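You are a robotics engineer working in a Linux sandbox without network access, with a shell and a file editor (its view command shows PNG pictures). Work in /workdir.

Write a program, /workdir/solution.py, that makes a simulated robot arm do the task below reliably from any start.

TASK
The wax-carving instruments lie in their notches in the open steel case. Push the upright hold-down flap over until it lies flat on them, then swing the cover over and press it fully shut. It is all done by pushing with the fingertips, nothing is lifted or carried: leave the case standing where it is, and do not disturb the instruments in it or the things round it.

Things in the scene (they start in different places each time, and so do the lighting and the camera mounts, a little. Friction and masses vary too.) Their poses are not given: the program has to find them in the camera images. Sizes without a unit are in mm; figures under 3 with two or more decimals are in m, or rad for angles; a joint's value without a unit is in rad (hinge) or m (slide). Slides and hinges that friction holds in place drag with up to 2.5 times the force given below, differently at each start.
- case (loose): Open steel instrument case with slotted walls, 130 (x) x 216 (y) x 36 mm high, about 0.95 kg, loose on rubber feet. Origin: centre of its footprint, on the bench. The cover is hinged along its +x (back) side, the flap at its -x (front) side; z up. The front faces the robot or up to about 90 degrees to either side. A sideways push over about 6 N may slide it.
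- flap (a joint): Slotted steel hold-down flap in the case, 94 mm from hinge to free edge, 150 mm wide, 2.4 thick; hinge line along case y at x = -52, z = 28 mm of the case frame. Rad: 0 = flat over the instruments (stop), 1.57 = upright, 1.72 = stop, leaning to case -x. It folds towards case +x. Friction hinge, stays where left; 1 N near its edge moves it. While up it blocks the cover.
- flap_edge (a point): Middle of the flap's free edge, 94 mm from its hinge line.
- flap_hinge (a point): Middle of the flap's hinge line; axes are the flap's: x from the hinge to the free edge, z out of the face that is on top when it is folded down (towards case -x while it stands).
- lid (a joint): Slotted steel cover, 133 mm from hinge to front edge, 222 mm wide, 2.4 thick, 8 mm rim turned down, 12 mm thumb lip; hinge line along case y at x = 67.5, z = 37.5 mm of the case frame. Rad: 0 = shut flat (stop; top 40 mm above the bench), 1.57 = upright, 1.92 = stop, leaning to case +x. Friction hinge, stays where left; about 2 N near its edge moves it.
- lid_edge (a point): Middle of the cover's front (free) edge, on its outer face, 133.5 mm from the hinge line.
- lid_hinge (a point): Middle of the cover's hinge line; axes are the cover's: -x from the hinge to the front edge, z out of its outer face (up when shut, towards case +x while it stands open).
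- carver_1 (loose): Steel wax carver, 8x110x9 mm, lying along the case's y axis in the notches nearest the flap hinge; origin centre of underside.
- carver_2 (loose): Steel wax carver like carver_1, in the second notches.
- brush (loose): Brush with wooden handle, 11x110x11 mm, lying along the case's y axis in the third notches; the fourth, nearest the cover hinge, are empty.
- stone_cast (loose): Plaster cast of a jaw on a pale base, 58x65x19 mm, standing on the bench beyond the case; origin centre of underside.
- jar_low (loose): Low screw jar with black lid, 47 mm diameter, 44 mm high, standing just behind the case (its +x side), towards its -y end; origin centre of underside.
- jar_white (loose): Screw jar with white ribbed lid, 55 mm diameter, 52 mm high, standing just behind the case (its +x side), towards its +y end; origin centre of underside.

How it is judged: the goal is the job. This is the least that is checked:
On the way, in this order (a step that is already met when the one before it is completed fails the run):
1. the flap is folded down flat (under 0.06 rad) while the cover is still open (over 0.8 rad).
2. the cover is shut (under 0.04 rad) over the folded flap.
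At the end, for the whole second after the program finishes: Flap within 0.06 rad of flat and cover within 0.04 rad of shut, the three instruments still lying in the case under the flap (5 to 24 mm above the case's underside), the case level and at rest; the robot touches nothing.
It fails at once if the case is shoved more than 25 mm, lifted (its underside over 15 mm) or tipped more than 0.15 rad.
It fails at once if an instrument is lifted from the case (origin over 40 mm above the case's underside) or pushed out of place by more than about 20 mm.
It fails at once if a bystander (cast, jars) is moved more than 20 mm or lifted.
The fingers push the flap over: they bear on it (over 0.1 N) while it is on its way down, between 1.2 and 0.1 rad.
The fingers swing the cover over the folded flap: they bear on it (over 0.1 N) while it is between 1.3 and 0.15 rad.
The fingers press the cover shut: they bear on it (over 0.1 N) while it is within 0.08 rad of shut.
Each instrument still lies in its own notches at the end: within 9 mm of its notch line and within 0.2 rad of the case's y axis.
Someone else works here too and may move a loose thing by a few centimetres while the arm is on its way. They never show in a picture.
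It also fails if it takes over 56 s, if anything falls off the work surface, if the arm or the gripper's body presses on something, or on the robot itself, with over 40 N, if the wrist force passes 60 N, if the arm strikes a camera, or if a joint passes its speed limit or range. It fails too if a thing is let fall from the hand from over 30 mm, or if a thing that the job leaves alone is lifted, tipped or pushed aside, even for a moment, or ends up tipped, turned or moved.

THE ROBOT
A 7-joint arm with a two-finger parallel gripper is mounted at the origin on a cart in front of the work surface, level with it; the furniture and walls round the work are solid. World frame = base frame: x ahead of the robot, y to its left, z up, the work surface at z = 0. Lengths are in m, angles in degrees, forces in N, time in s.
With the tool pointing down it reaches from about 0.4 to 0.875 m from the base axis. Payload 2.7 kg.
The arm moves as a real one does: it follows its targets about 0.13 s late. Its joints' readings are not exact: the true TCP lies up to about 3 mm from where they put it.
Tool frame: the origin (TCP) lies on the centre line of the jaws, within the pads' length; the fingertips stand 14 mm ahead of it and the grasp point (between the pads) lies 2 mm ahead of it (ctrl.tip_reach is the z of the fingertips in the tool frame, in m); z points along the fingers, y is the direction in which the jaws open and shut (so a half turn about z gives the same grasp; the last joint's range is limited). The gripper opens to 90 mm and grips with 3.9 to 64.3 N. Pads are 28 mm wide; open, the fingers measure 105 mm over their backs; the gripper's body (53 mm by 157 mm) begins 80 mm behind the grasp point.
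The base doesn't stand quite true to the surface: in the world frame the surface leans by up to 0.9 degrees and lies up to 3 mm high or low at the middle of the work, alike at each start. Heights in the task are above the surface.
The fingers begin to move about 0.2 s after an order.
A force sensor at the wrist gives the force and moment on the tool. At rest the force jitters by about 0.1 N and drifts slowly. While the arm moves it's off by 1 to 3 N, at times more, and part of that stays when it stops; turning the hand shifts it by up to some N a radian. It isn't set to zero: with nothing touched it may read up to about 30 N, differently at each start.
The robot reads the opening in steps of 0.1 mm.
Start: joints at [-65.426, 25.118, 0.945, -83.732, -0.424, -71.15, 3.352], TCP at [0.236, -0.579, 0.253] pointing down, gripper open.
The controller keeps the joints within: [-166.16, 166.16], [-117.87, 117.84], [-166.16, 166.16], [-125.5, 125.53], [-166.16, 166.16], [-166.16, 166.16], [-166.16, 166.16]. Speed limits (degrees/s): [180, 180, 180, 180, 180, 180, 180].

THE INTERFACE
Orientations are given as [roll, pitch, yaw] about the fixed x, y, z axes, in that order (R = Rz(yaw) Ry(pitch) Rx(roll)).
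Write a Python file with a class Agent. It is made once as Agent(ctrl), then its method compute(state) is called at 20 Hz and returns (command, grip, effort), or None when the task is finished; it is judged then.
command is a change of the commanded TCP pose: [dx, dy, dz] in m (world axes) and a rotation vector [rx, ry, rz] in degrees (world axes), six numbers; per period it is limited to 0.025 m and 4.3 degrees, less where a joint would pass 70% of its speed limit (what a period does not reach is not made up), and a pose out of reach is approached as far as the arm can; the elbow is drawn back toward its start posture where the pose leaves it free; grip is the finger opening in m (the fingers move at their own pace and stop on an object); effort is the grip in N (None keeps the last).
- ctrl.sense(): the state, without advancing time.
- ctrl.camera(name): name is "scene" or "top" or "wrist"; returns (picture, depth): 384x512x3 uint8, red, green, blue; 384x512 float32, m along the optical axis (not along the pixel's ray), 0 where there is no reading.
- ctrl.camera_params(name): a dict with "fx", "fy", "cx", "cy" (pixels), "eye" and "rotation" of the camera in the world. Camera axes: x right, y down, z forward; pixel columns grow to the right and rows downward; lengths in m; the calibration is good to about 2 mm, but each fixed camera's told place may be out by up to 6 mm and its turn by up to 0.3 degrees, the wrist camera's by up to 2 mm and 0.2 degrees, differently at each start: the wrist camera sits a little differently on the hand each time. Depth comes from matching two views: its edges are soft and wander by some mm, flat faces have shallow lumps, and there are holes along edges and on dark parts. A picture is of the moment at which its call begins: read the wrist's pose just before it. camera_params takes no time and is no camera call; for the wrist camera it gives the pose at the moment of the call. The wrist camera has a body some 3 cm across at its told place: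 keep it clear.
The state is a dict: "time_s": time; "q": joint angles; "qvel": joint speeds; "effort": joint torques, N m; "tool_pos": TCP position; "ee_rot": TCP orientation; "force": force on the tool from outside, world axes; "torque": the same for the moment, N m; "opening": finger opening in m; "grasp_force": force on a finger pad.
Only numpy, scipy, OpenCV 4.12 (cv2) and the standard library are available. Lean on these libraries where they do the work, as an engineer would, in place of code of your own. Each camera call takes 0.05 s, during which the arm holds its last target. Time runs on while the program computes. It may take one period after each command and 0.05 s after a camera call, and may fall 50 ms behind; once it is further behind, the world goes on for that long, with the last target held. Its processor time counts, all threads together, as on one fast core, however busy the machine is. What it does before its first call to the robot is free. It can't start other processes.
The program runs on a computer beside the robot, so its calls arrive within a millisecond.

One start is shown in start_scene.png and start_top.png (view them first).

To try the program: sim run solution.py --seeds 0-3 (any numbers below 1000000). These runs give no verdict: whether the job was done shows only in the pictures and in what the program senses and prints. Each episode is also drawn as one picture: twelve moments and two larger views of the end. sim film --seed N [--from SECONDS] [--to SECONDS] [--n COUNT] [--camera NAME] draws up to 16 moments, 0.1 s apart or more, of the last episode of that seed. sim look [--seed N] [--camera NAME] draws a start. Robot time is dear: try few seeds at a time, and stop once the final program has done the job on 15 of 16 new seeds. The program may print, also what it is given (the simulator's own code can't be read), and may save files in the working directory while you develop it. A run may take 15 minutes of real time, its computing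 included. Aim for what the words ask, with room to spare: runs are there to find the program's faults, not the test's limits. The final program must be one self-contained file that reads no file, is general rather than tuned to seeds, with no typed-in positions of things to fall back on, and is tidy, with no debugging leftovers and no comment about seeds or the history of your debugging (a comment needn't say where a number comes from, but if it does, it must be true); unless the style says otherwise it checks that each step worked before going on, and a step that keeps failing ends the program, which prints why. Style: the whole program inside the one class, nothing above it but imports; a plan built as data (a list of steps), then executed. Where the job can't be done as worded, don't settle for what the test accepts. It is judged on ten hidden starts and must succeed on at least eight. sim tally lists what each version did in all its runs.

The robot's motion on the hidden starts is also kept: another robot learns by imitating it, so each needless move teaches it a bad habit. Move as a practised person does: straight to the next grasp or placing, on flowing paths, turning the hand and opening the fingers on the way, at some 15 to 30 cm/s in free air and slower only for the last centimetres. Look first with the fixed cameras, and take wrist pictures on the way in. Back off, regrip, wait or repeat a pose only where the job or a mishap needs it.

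```bash
cd /workdir; ls -la; sim --help; nproc; python3 -V
```

View /workdir/start_scene.png

View /workdir/start_top.png

```text
total 692
drwxr-xr-x  3 agent agent   4096 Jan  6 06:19 .
drwxr-xr-x 23 root  root    4096 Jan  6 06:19 ..
drwxr-xr-x  2 agent agent   4096 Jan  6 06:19 pics
-rw-r--r--  1 agent agent 321889 Jan  1  1970 start_scene.png
-rw-r--r--  1 agent agent 371101 Jan  1  1970 start_top.png
usage: sim [-h] {run,look,film,tally} ...

positional arguments:
  {run,look,film,tally}

options:
  -h, --help            show this help message and exit
4
Python 3.13.15
```

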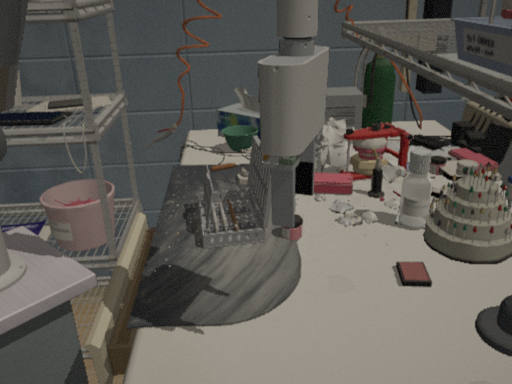

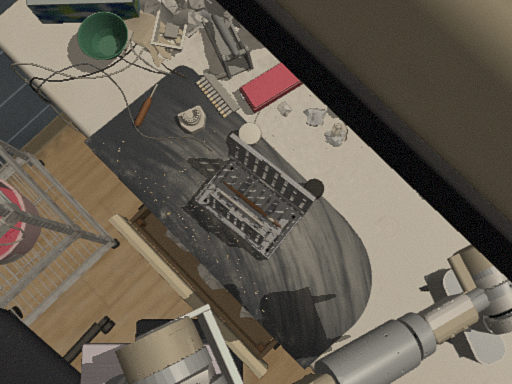

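```bash
cd /workdir; for c in run look film tally; do sim $c --help; done; ls pics; python3 -c "import matplotlib; print(matplotlib.__version__)"; python3 -c "import scipy,cv2,numpy;print(scipy.__version__,numpy.__version__)"
```

```bash
cd /workdir; mkdir -p d; cat > grab.py <<'E'
import numpy as np, pickle, os, time
class Agent:
    def __init__(s, ctrl):
        s.c=ctrl
    def compute(s, st):
        o={'st':st}
        for n in ('top','scene','wrist'):
            p=s.c.camera_params(n); im,d=s.c.camera(n); o[n]=(im,d,p)
        f='d/s_%d.pkl'%time.time_ns()
        pickle.dump(o,open(f,'wb'))
        print(f,st,s.c.tip_reach,[o[n][2] for n in ('top','scene','wrist')], [a for a in dir(s.c) if a[0]!='_'])
        return None
E
sim run grab.py --seeds 0-1; ls d pics
```

```text
usage: sim run [-h] [--seeds SEEDS] [--film] program

positional arguments:
  program

options:
  -h, --help     show this help message and exit
  --seeds SEEDS
  --film
usage: sim look [-h] [--seed SEED] [--camera CAMERA]

options:
  -h, --help       show this help message and exit
  --seed SEED
  --camera CAMERA
usage: sim film [-h] [--seed SEED] [--from START] [--to STOP] [--n N]
                [--camera CAMERA]

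options:
  -h, --help       show this help message and exit
  --seed SEED
  --from START
  --to STOP
  --n N
  --camera CAMERA
usage: sim tally [-h] [program]

positional arguments:
  program

options:
  -h, --help  show this help message and exit
1.16.1 2.3.5
Traceback (most recent call last):
  File "<string>", line 1, in <module>
    import matplotlib; print(matplotlib.__version__)
    ^^^^^^^^^^^^^^^^^
ModuleNotFoundError: No module named 'matplotlib'
```

```text
seed 0: ran (1.45 s)
  peaks (forces smoothed over 0.04 s; joint_speed as a share of its limit): {'wrist_N': 0.02, 'joint_speed': 0.0}
  printed:
    d/s_1799216420514045229.pkl {'time_s': 0.0, 'q': array([-65.4260461 ,  25.16736699,   0.95041964, -83.7807965 ,
            -0.41640456, -71.15118337,   3.3529494 ]), 'qvel': array([-0.07081195, -0.02495839, -0.07501707,  0.00473441,  0.05479684,
            0.11246616,  0.01241144]), 'effort': array([-2.86681798e-01, -3.66856201e+01, -1.16534860e+00,  1.13901474e+01,
           -5.70074403e-01, -1.62267117e-02,  3.99110226e-02]), 'tool_pos': array([ 0.23623765, -0.57820853,  0.25162708]), 'ee_rot': array([-1.79995307e+02,  9.62631153e-02, -6.77835830e+01]), 'force': array([  7.93546711,  15.35575257, -25.72750521]), 'torque': array([ 0.49174074, -0.02996128,  0.13249601]), 'grasp_force': 0.0, 'opening': 0.08954899999999999} 0.014 [{'fx': 586.2507693680706, 'fy': 586.2507693680706, 'cx': 268.6615978217526, 'cy': 190.431225130301, 'eye': array([ 0.26314772, -0.25527256,  1.34427235]), 'rotation': array([-168.54107791,    1.27478651,  -89.84541827])}, {'fx': 481.43144051785976, 'fy': 481.43144051785976, 'cx': 260.25137093946375, 'cy': 191.99892478083882, 'eye': array([-0.22331284, -0.95090218,  0.48218835]), 'rotation': array([-113.08823895,    1.65080007,  -46.8504505 ])}, {'fx': 293.06118206350413, 'fy': 293.06118206350413, 'cx': 254.73042079183386, 'cy': 192.7253242866009, 'eye': array([ 0.24584655, -0.65671629,  0.41732268]), 'rotation': array([ 1.65076318e+02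, -1.16620769e-02, -1.57782825e+02])}] ['PlanningError', 'camera', 'camera_params', 'sense', 'tip_reach']
seed 1: ran (1.45 s)
  peaks (forces smoothed over 0.04 s; joint_speed as a share of its limit): {'wrist_N': 0.02, 'joint_speed': 0.0}
  printed:
    d/s_1799216420491121830.pkl {'time_s': 0.0, 'q': array([-65.42530332,  25.16804771,   0.94938377, -83.78153586,
            -0.41619473, -71.14921867,   3.35148124]), 'qvel': array([-0.05973574,  0.00317122,  0.06949364,  0.07026074,  0.06430473,
            0.05497197,  0.03411176]), 'effort': array([-2.80855672e-01, -3.66422682e+01, -1.14450775e+00,  1.14417530e+01,
           -5.31457072e-01,  4.23458755e-04,  3.92322483e-02]), 'tool_pos': array([ 0.23623828, -0.57821217,  0.25161494]), 'ee_rot': array([-1.79995501e+02,  9.57134813e-02, -6.77823732e+01]), 'force': array([  2.31539896, -14.5650899 ,  -6.63218863]), 'torque': array([ 0.03627169, -0.0071031 ,  0.01710955]), 'grasp_force': 0.0, 'opening': 0.08954899999999999} 0.014 [{'fx': 586.2507693680706, 'fy': 586.2507693680706, 'cx': 268.6615978217526, 'cy': 190.431225130301, 'eye': array([ 0.26295535, -0.26594179,  1.33973655]), 'rotation': array([-169.97327424,    1.21753602,  -91.0858841 ])}, {'fx': 481.43144051785976, 'fy': 481.43144051785976, 'cx': 260.25137093946375, 'cy': 191.99892478083882, 'eye': array([-0.20716101, -0.93253046,  0.48505706]), 'rotation': array([-113.05244274,    0.12211197,  -46.59086316])}, {'fx': 293.06118206350413, 'fy': 293.06118206350413, 'cx': 254.73042079183386, 'cy': 192.7253242866009, 'eye': array([ 0.24584635, -0.65671634,  0.417322  ]), 'rotation': array([ 1.65076318e+02, -1.16620769e-02, -1.57782825e+02])}] ['PlanningError', 'camera', 'camera_params', 'sense', 'tip_reach']
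2 run
d:
s_1799216420491121830.pkl
s_1799216420514045229.pkl

pics:
```

```bash
cd /workdir; rm d/*; sed -i "s/print(f,st.*/print(f)/" grab.py; sim run grab.py --seeds 0-15 > log.txt; cat > ren.py <<'E'
import re,os
t=open('log.txt').read()
for s,f in re.findall(r'seed (\d+):.*?(d/s_\d+.pkl)',t,re.S): os.rename(f,'d/start%s.pkl'%s)
E
python3 ren.py; ls d; cat > mont.py <<'E'
import pickle,cv2,numpy as np
for cam in('top','scene'):
    ims=[pickle.load(open(f'd/start{i}.pkl','rb'))[cam][0][:,:,::-1] for i in range(16)]
    cv2.imwrite(f'm_{cam}.png',np.vstack([np.hstack(ims[i*4:i*4+4]) for i in range(4)]))
E
python3 mont.py
```

View /workdir/m_top.png

View /workdir/m_scene.png

```text
start0.pkl
start1.pkl
start10.pkl
start11.pkl
start12.pkl
start13.pkl
start14.pkl
start15.pkl
start2.pkl
start3.pkl
start4.pkl
start5.pkl
start6.pkl
start7.pkl
start8.pkl
start9.pkl
```

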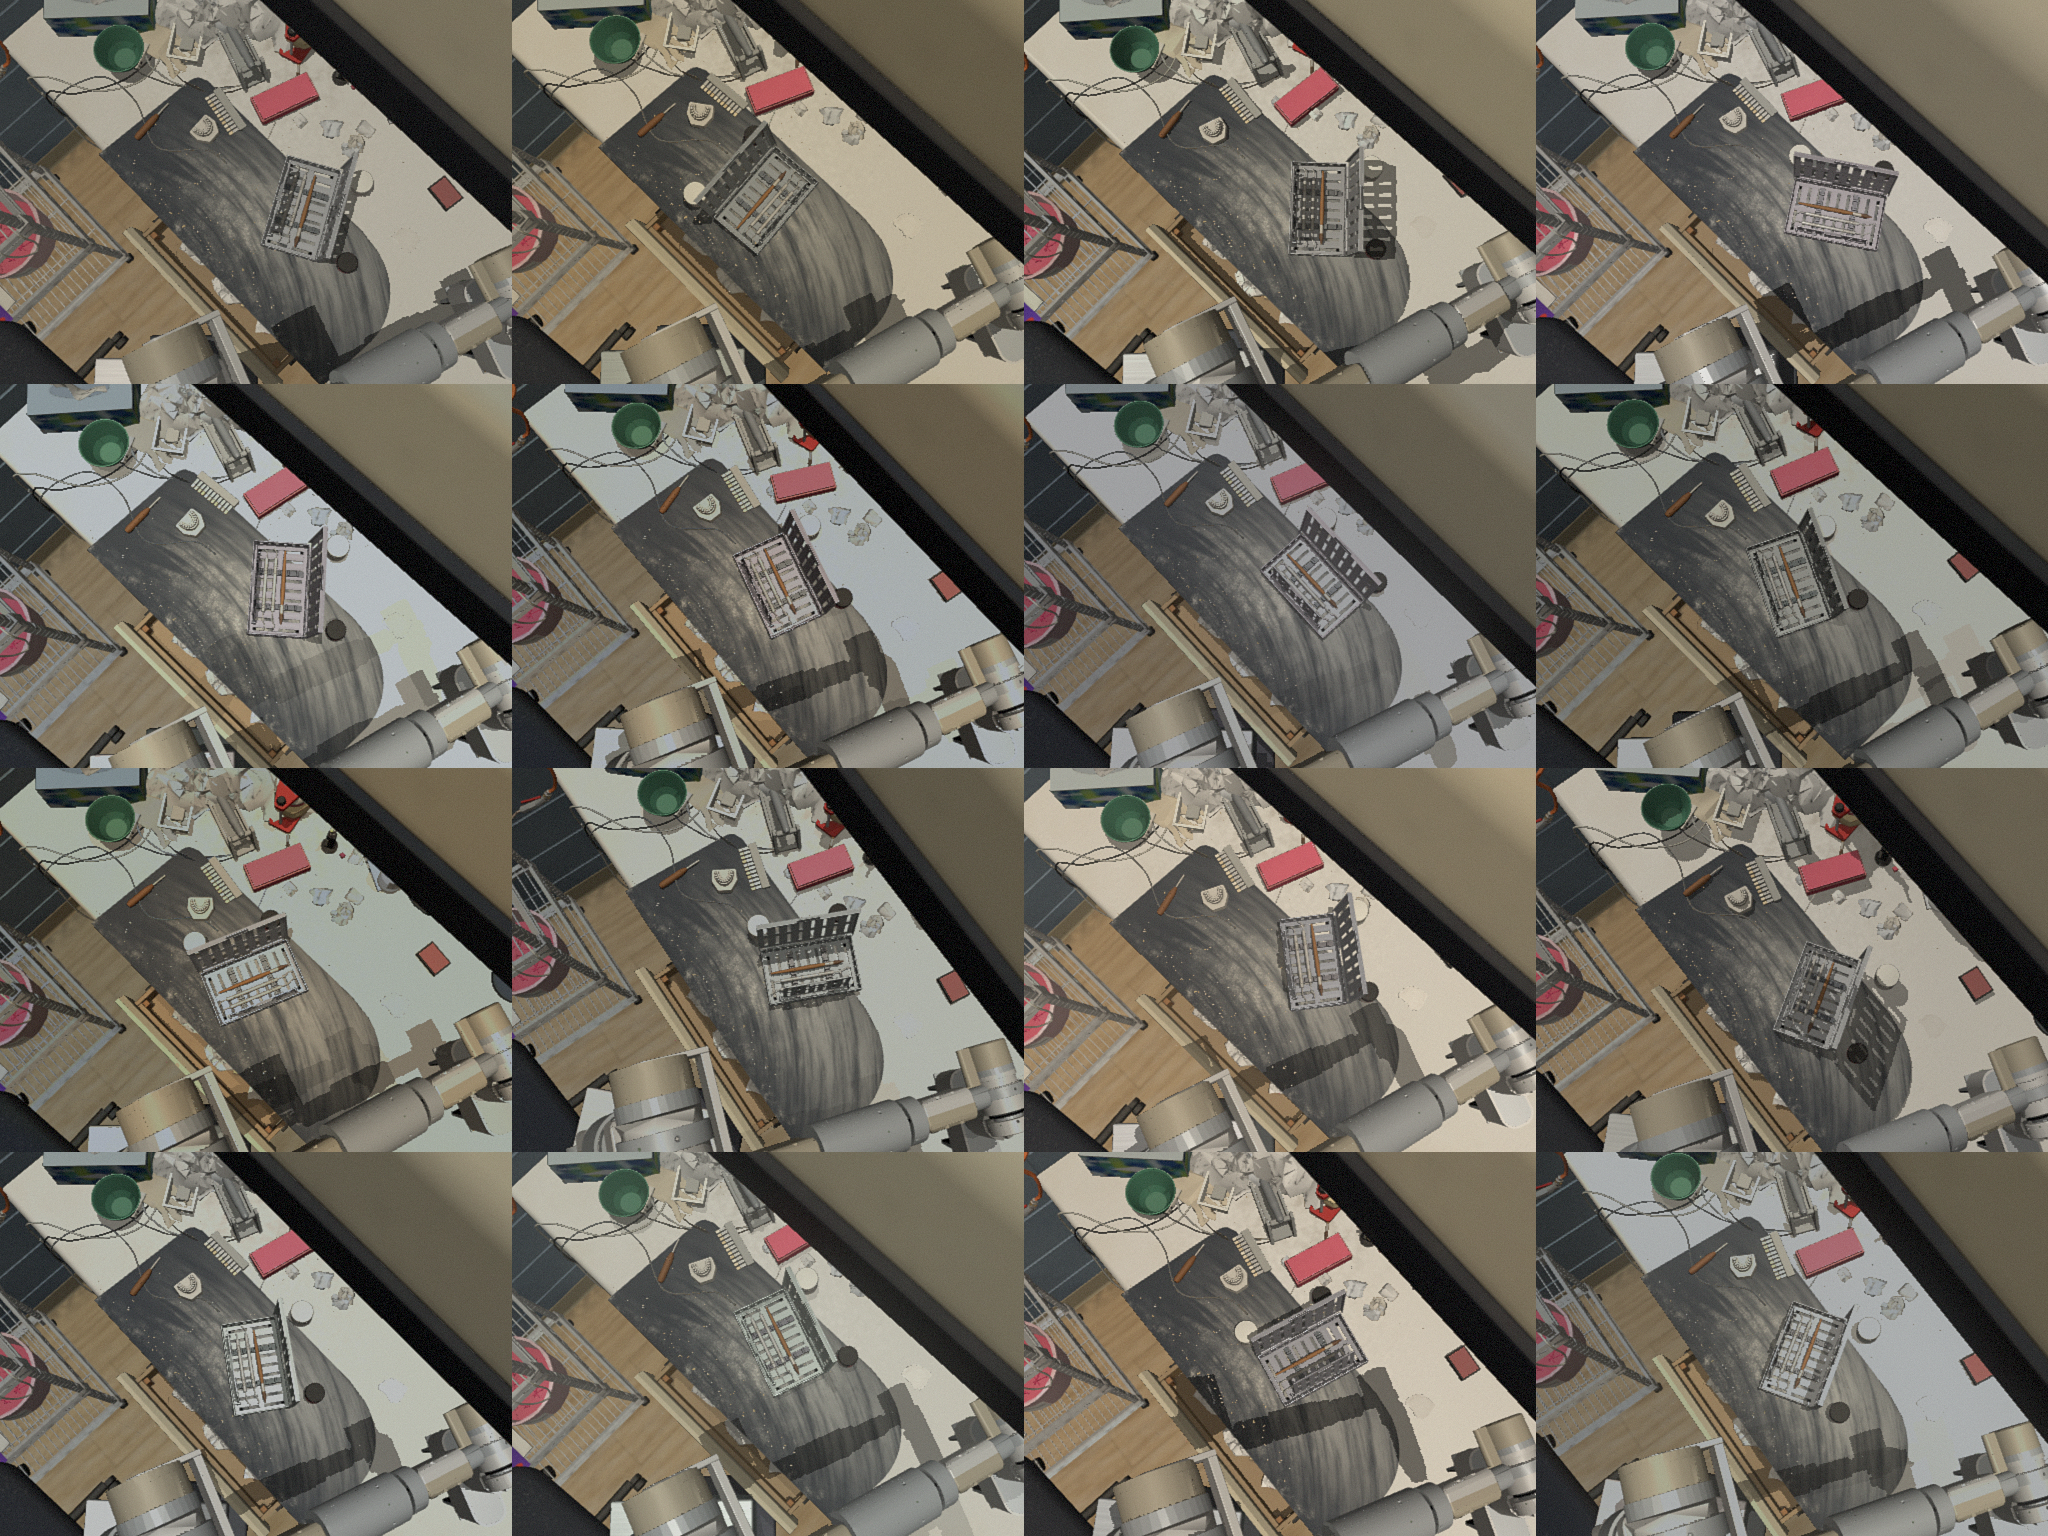

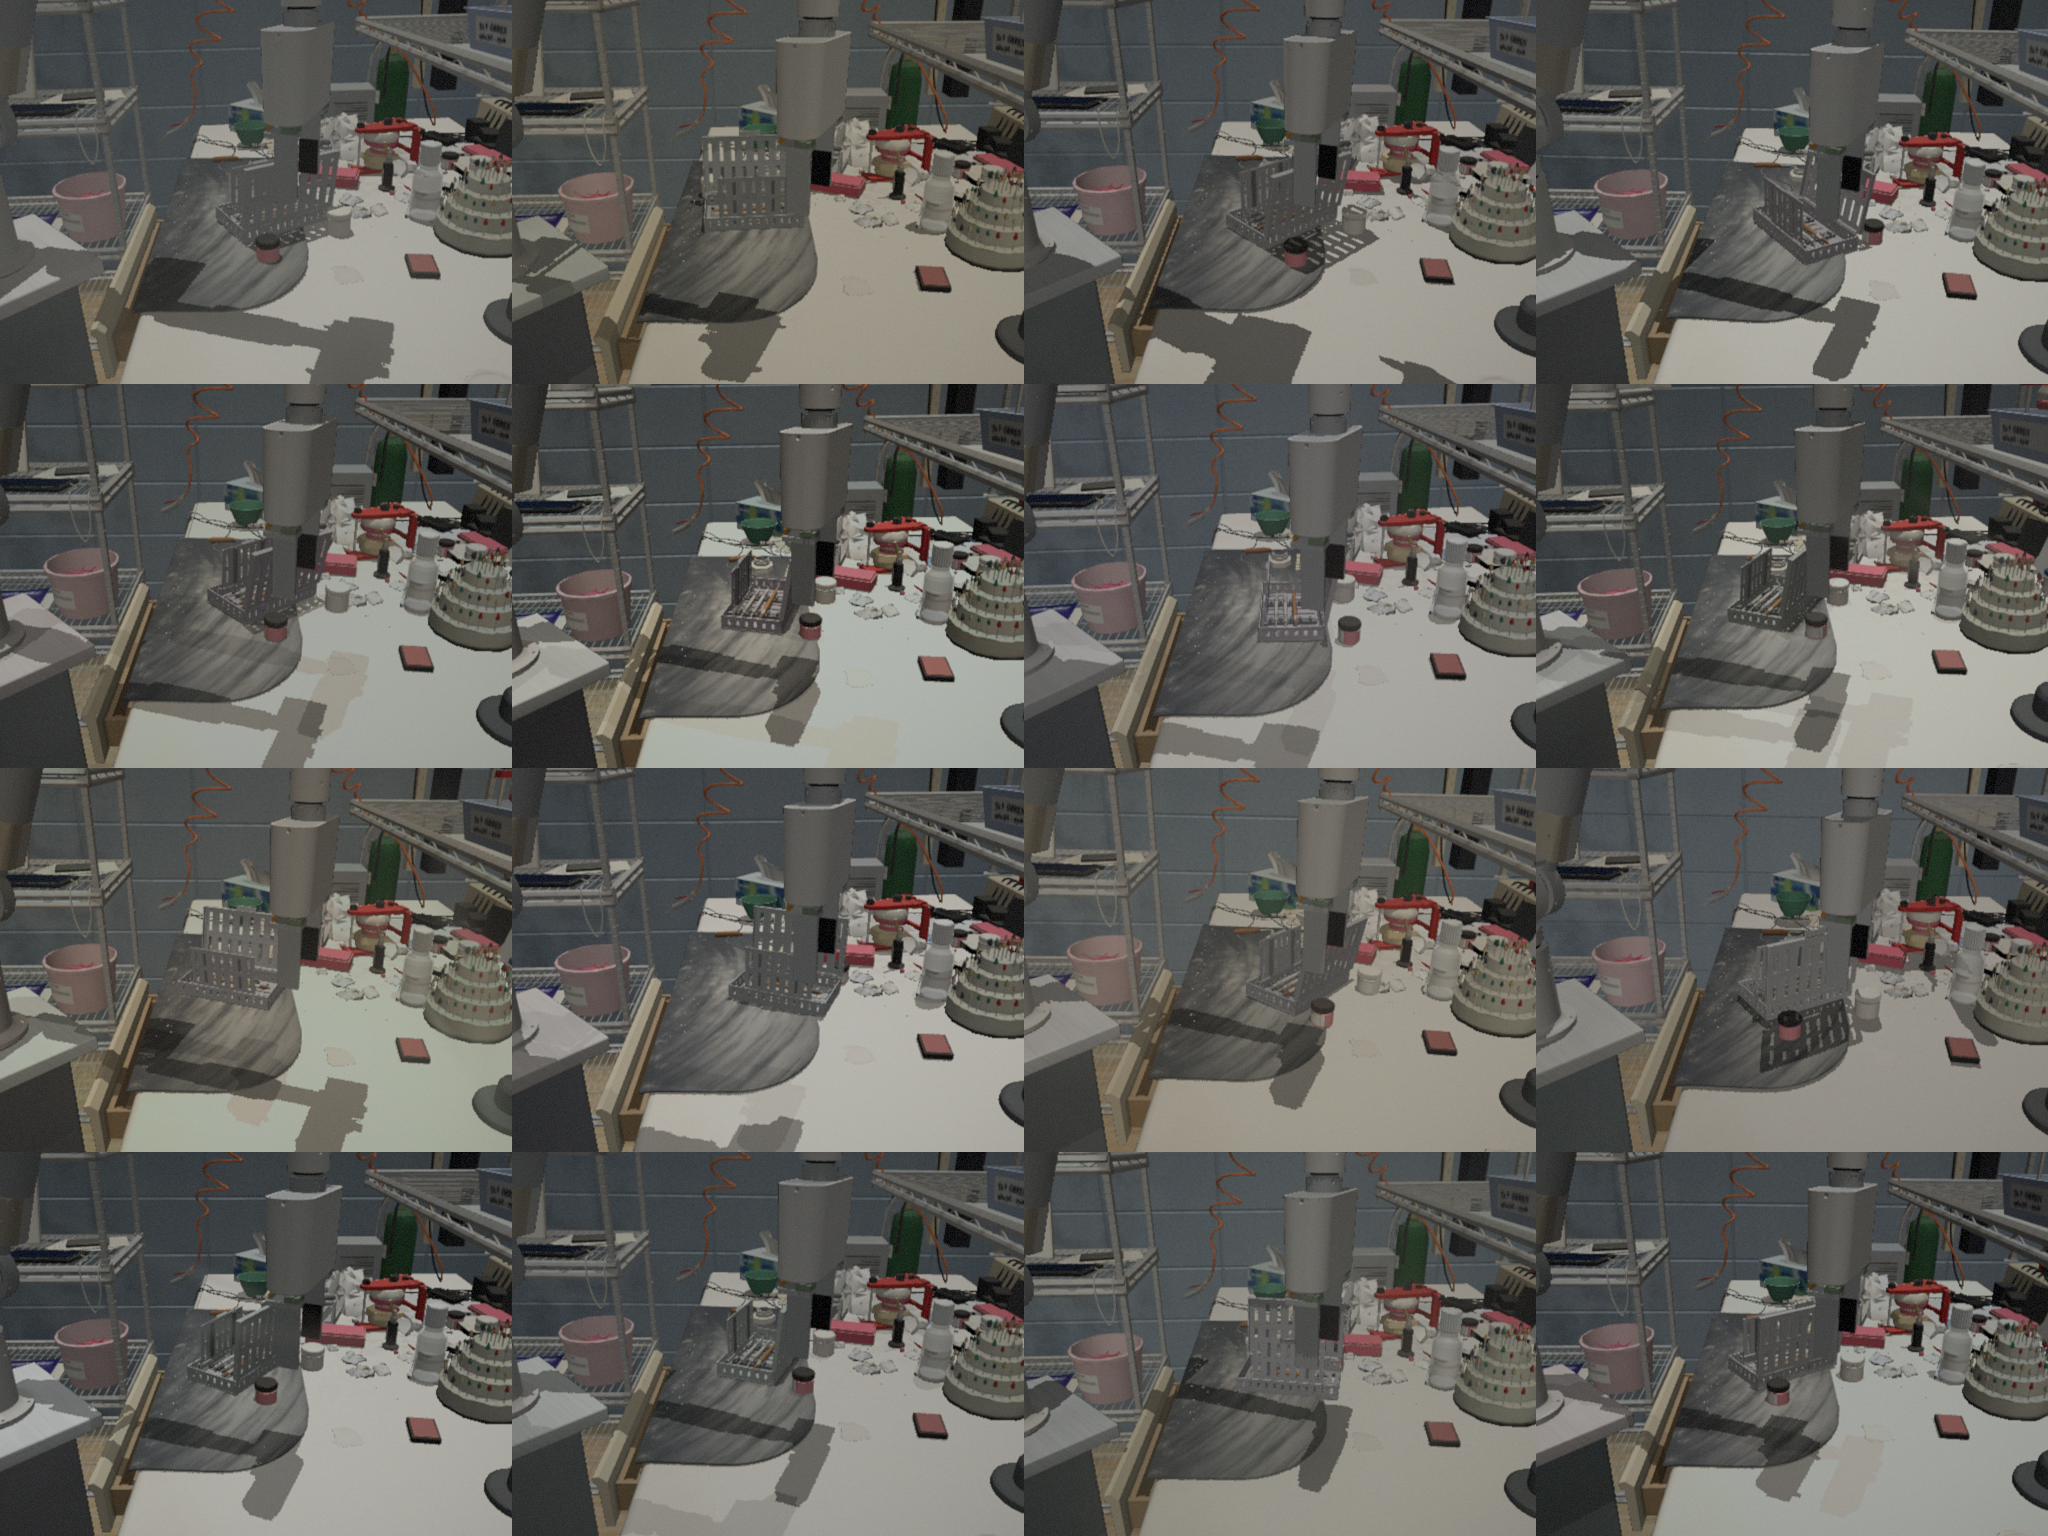

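```bash
cd /workdir; cat > u.py <<'E'
import pickle,cv2,numpy as np
from scipy.spatial.transform import Rotation as Rot
def cloud(d,p):
    v,u=np.mgrid[:384,:512]
    P=np.stack([(u-p['cx'])/p['fx']*d,(v-p['cy'])/p['fy']*d,d],-1)
    return P@Rot.from_euler('xyz',p['rotation'],degrees=True).as_matrix().T+p['eye']
def col(z,lo,hi,ok):
    c=cv2.applyColorMap(np.uint8(np.clip((z-lo)/(hi-lo),0,1)*255),cv2.COLORMAP_TURBO);c[~ok]=0;return c
E
cat > v1.py <<'E'
from u import *
rows=[]
for i in (0,3,8,12):
    o=pickle.load(open(f'd/start{i}.pkl','rb'));r=[]
    for cam,sl in(('top',np.s_[110:300,170:390]),('scene',np.s_[100:290,160:380])):
        im,d,p=o[cam];P=cloud(d,p)
        r+=[im[sl][:,:,::-1],col(P[...,2],-.01,.19,d>0)[sl]]
    rows.append(np.hstack(r))
cv2.imwrite('a.png',cv2.resize(np.vstack(rows),None,fx=2.2,fy=2.2,interpolation=cv2.INTER_NEAREST))
o=pickle.load(open(f'd/start0.pkl','rb'))
M=np.full((1000,1000),-1.)
for cam in('top','scene','wrist'):
    im,d,p=o[cam];P=cloud(d,p)[d>0]
    ij=((P[:,:2]-[-.5,-1.2])/.004).astype(int);k=(ij>=0).all(1)&(ij<500).all(1)
    np.maximum.at(M,(499-ij[k,1],ij[k,0]),P[k,2])
M=M[:500,:500];c=cv2.resize(col(M,-.05,.6,M>-1),None,fx=2,fy=2,interpolation=0)
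for x in np.arange(-.4,1.5,.2): cv2.putText(c,'%.1f'%x,(int((x+.5)*500),990),0,.5,(255,255,255));cv2.line(c,(int((x+.5)*500),0),(int((x+.5)*500),1000),(90,90,90))
for y in np.arange(-1.2,.8,.2): cv2.putText(c,'%.1f'%y,(0,1000-int((y+1.2)*500)),0,.5,(255,255,255));cv2.line(c,(0,1000-int((y+1.2)*500)),(1000,1000-int((y+1.2)*500)),(90,90,90))
cv2.imwrite('b.png',np.hstack([c,np.vstack([o['wrist'][0][:,:,::-1],col(o['wrist'][1],0,.6,o['wrist'][1]>0),np.zeros((232,512,3),np.uint8)])]))
E
python3 v1.py
```

View /workdir/a.png

View /workdir/b.png

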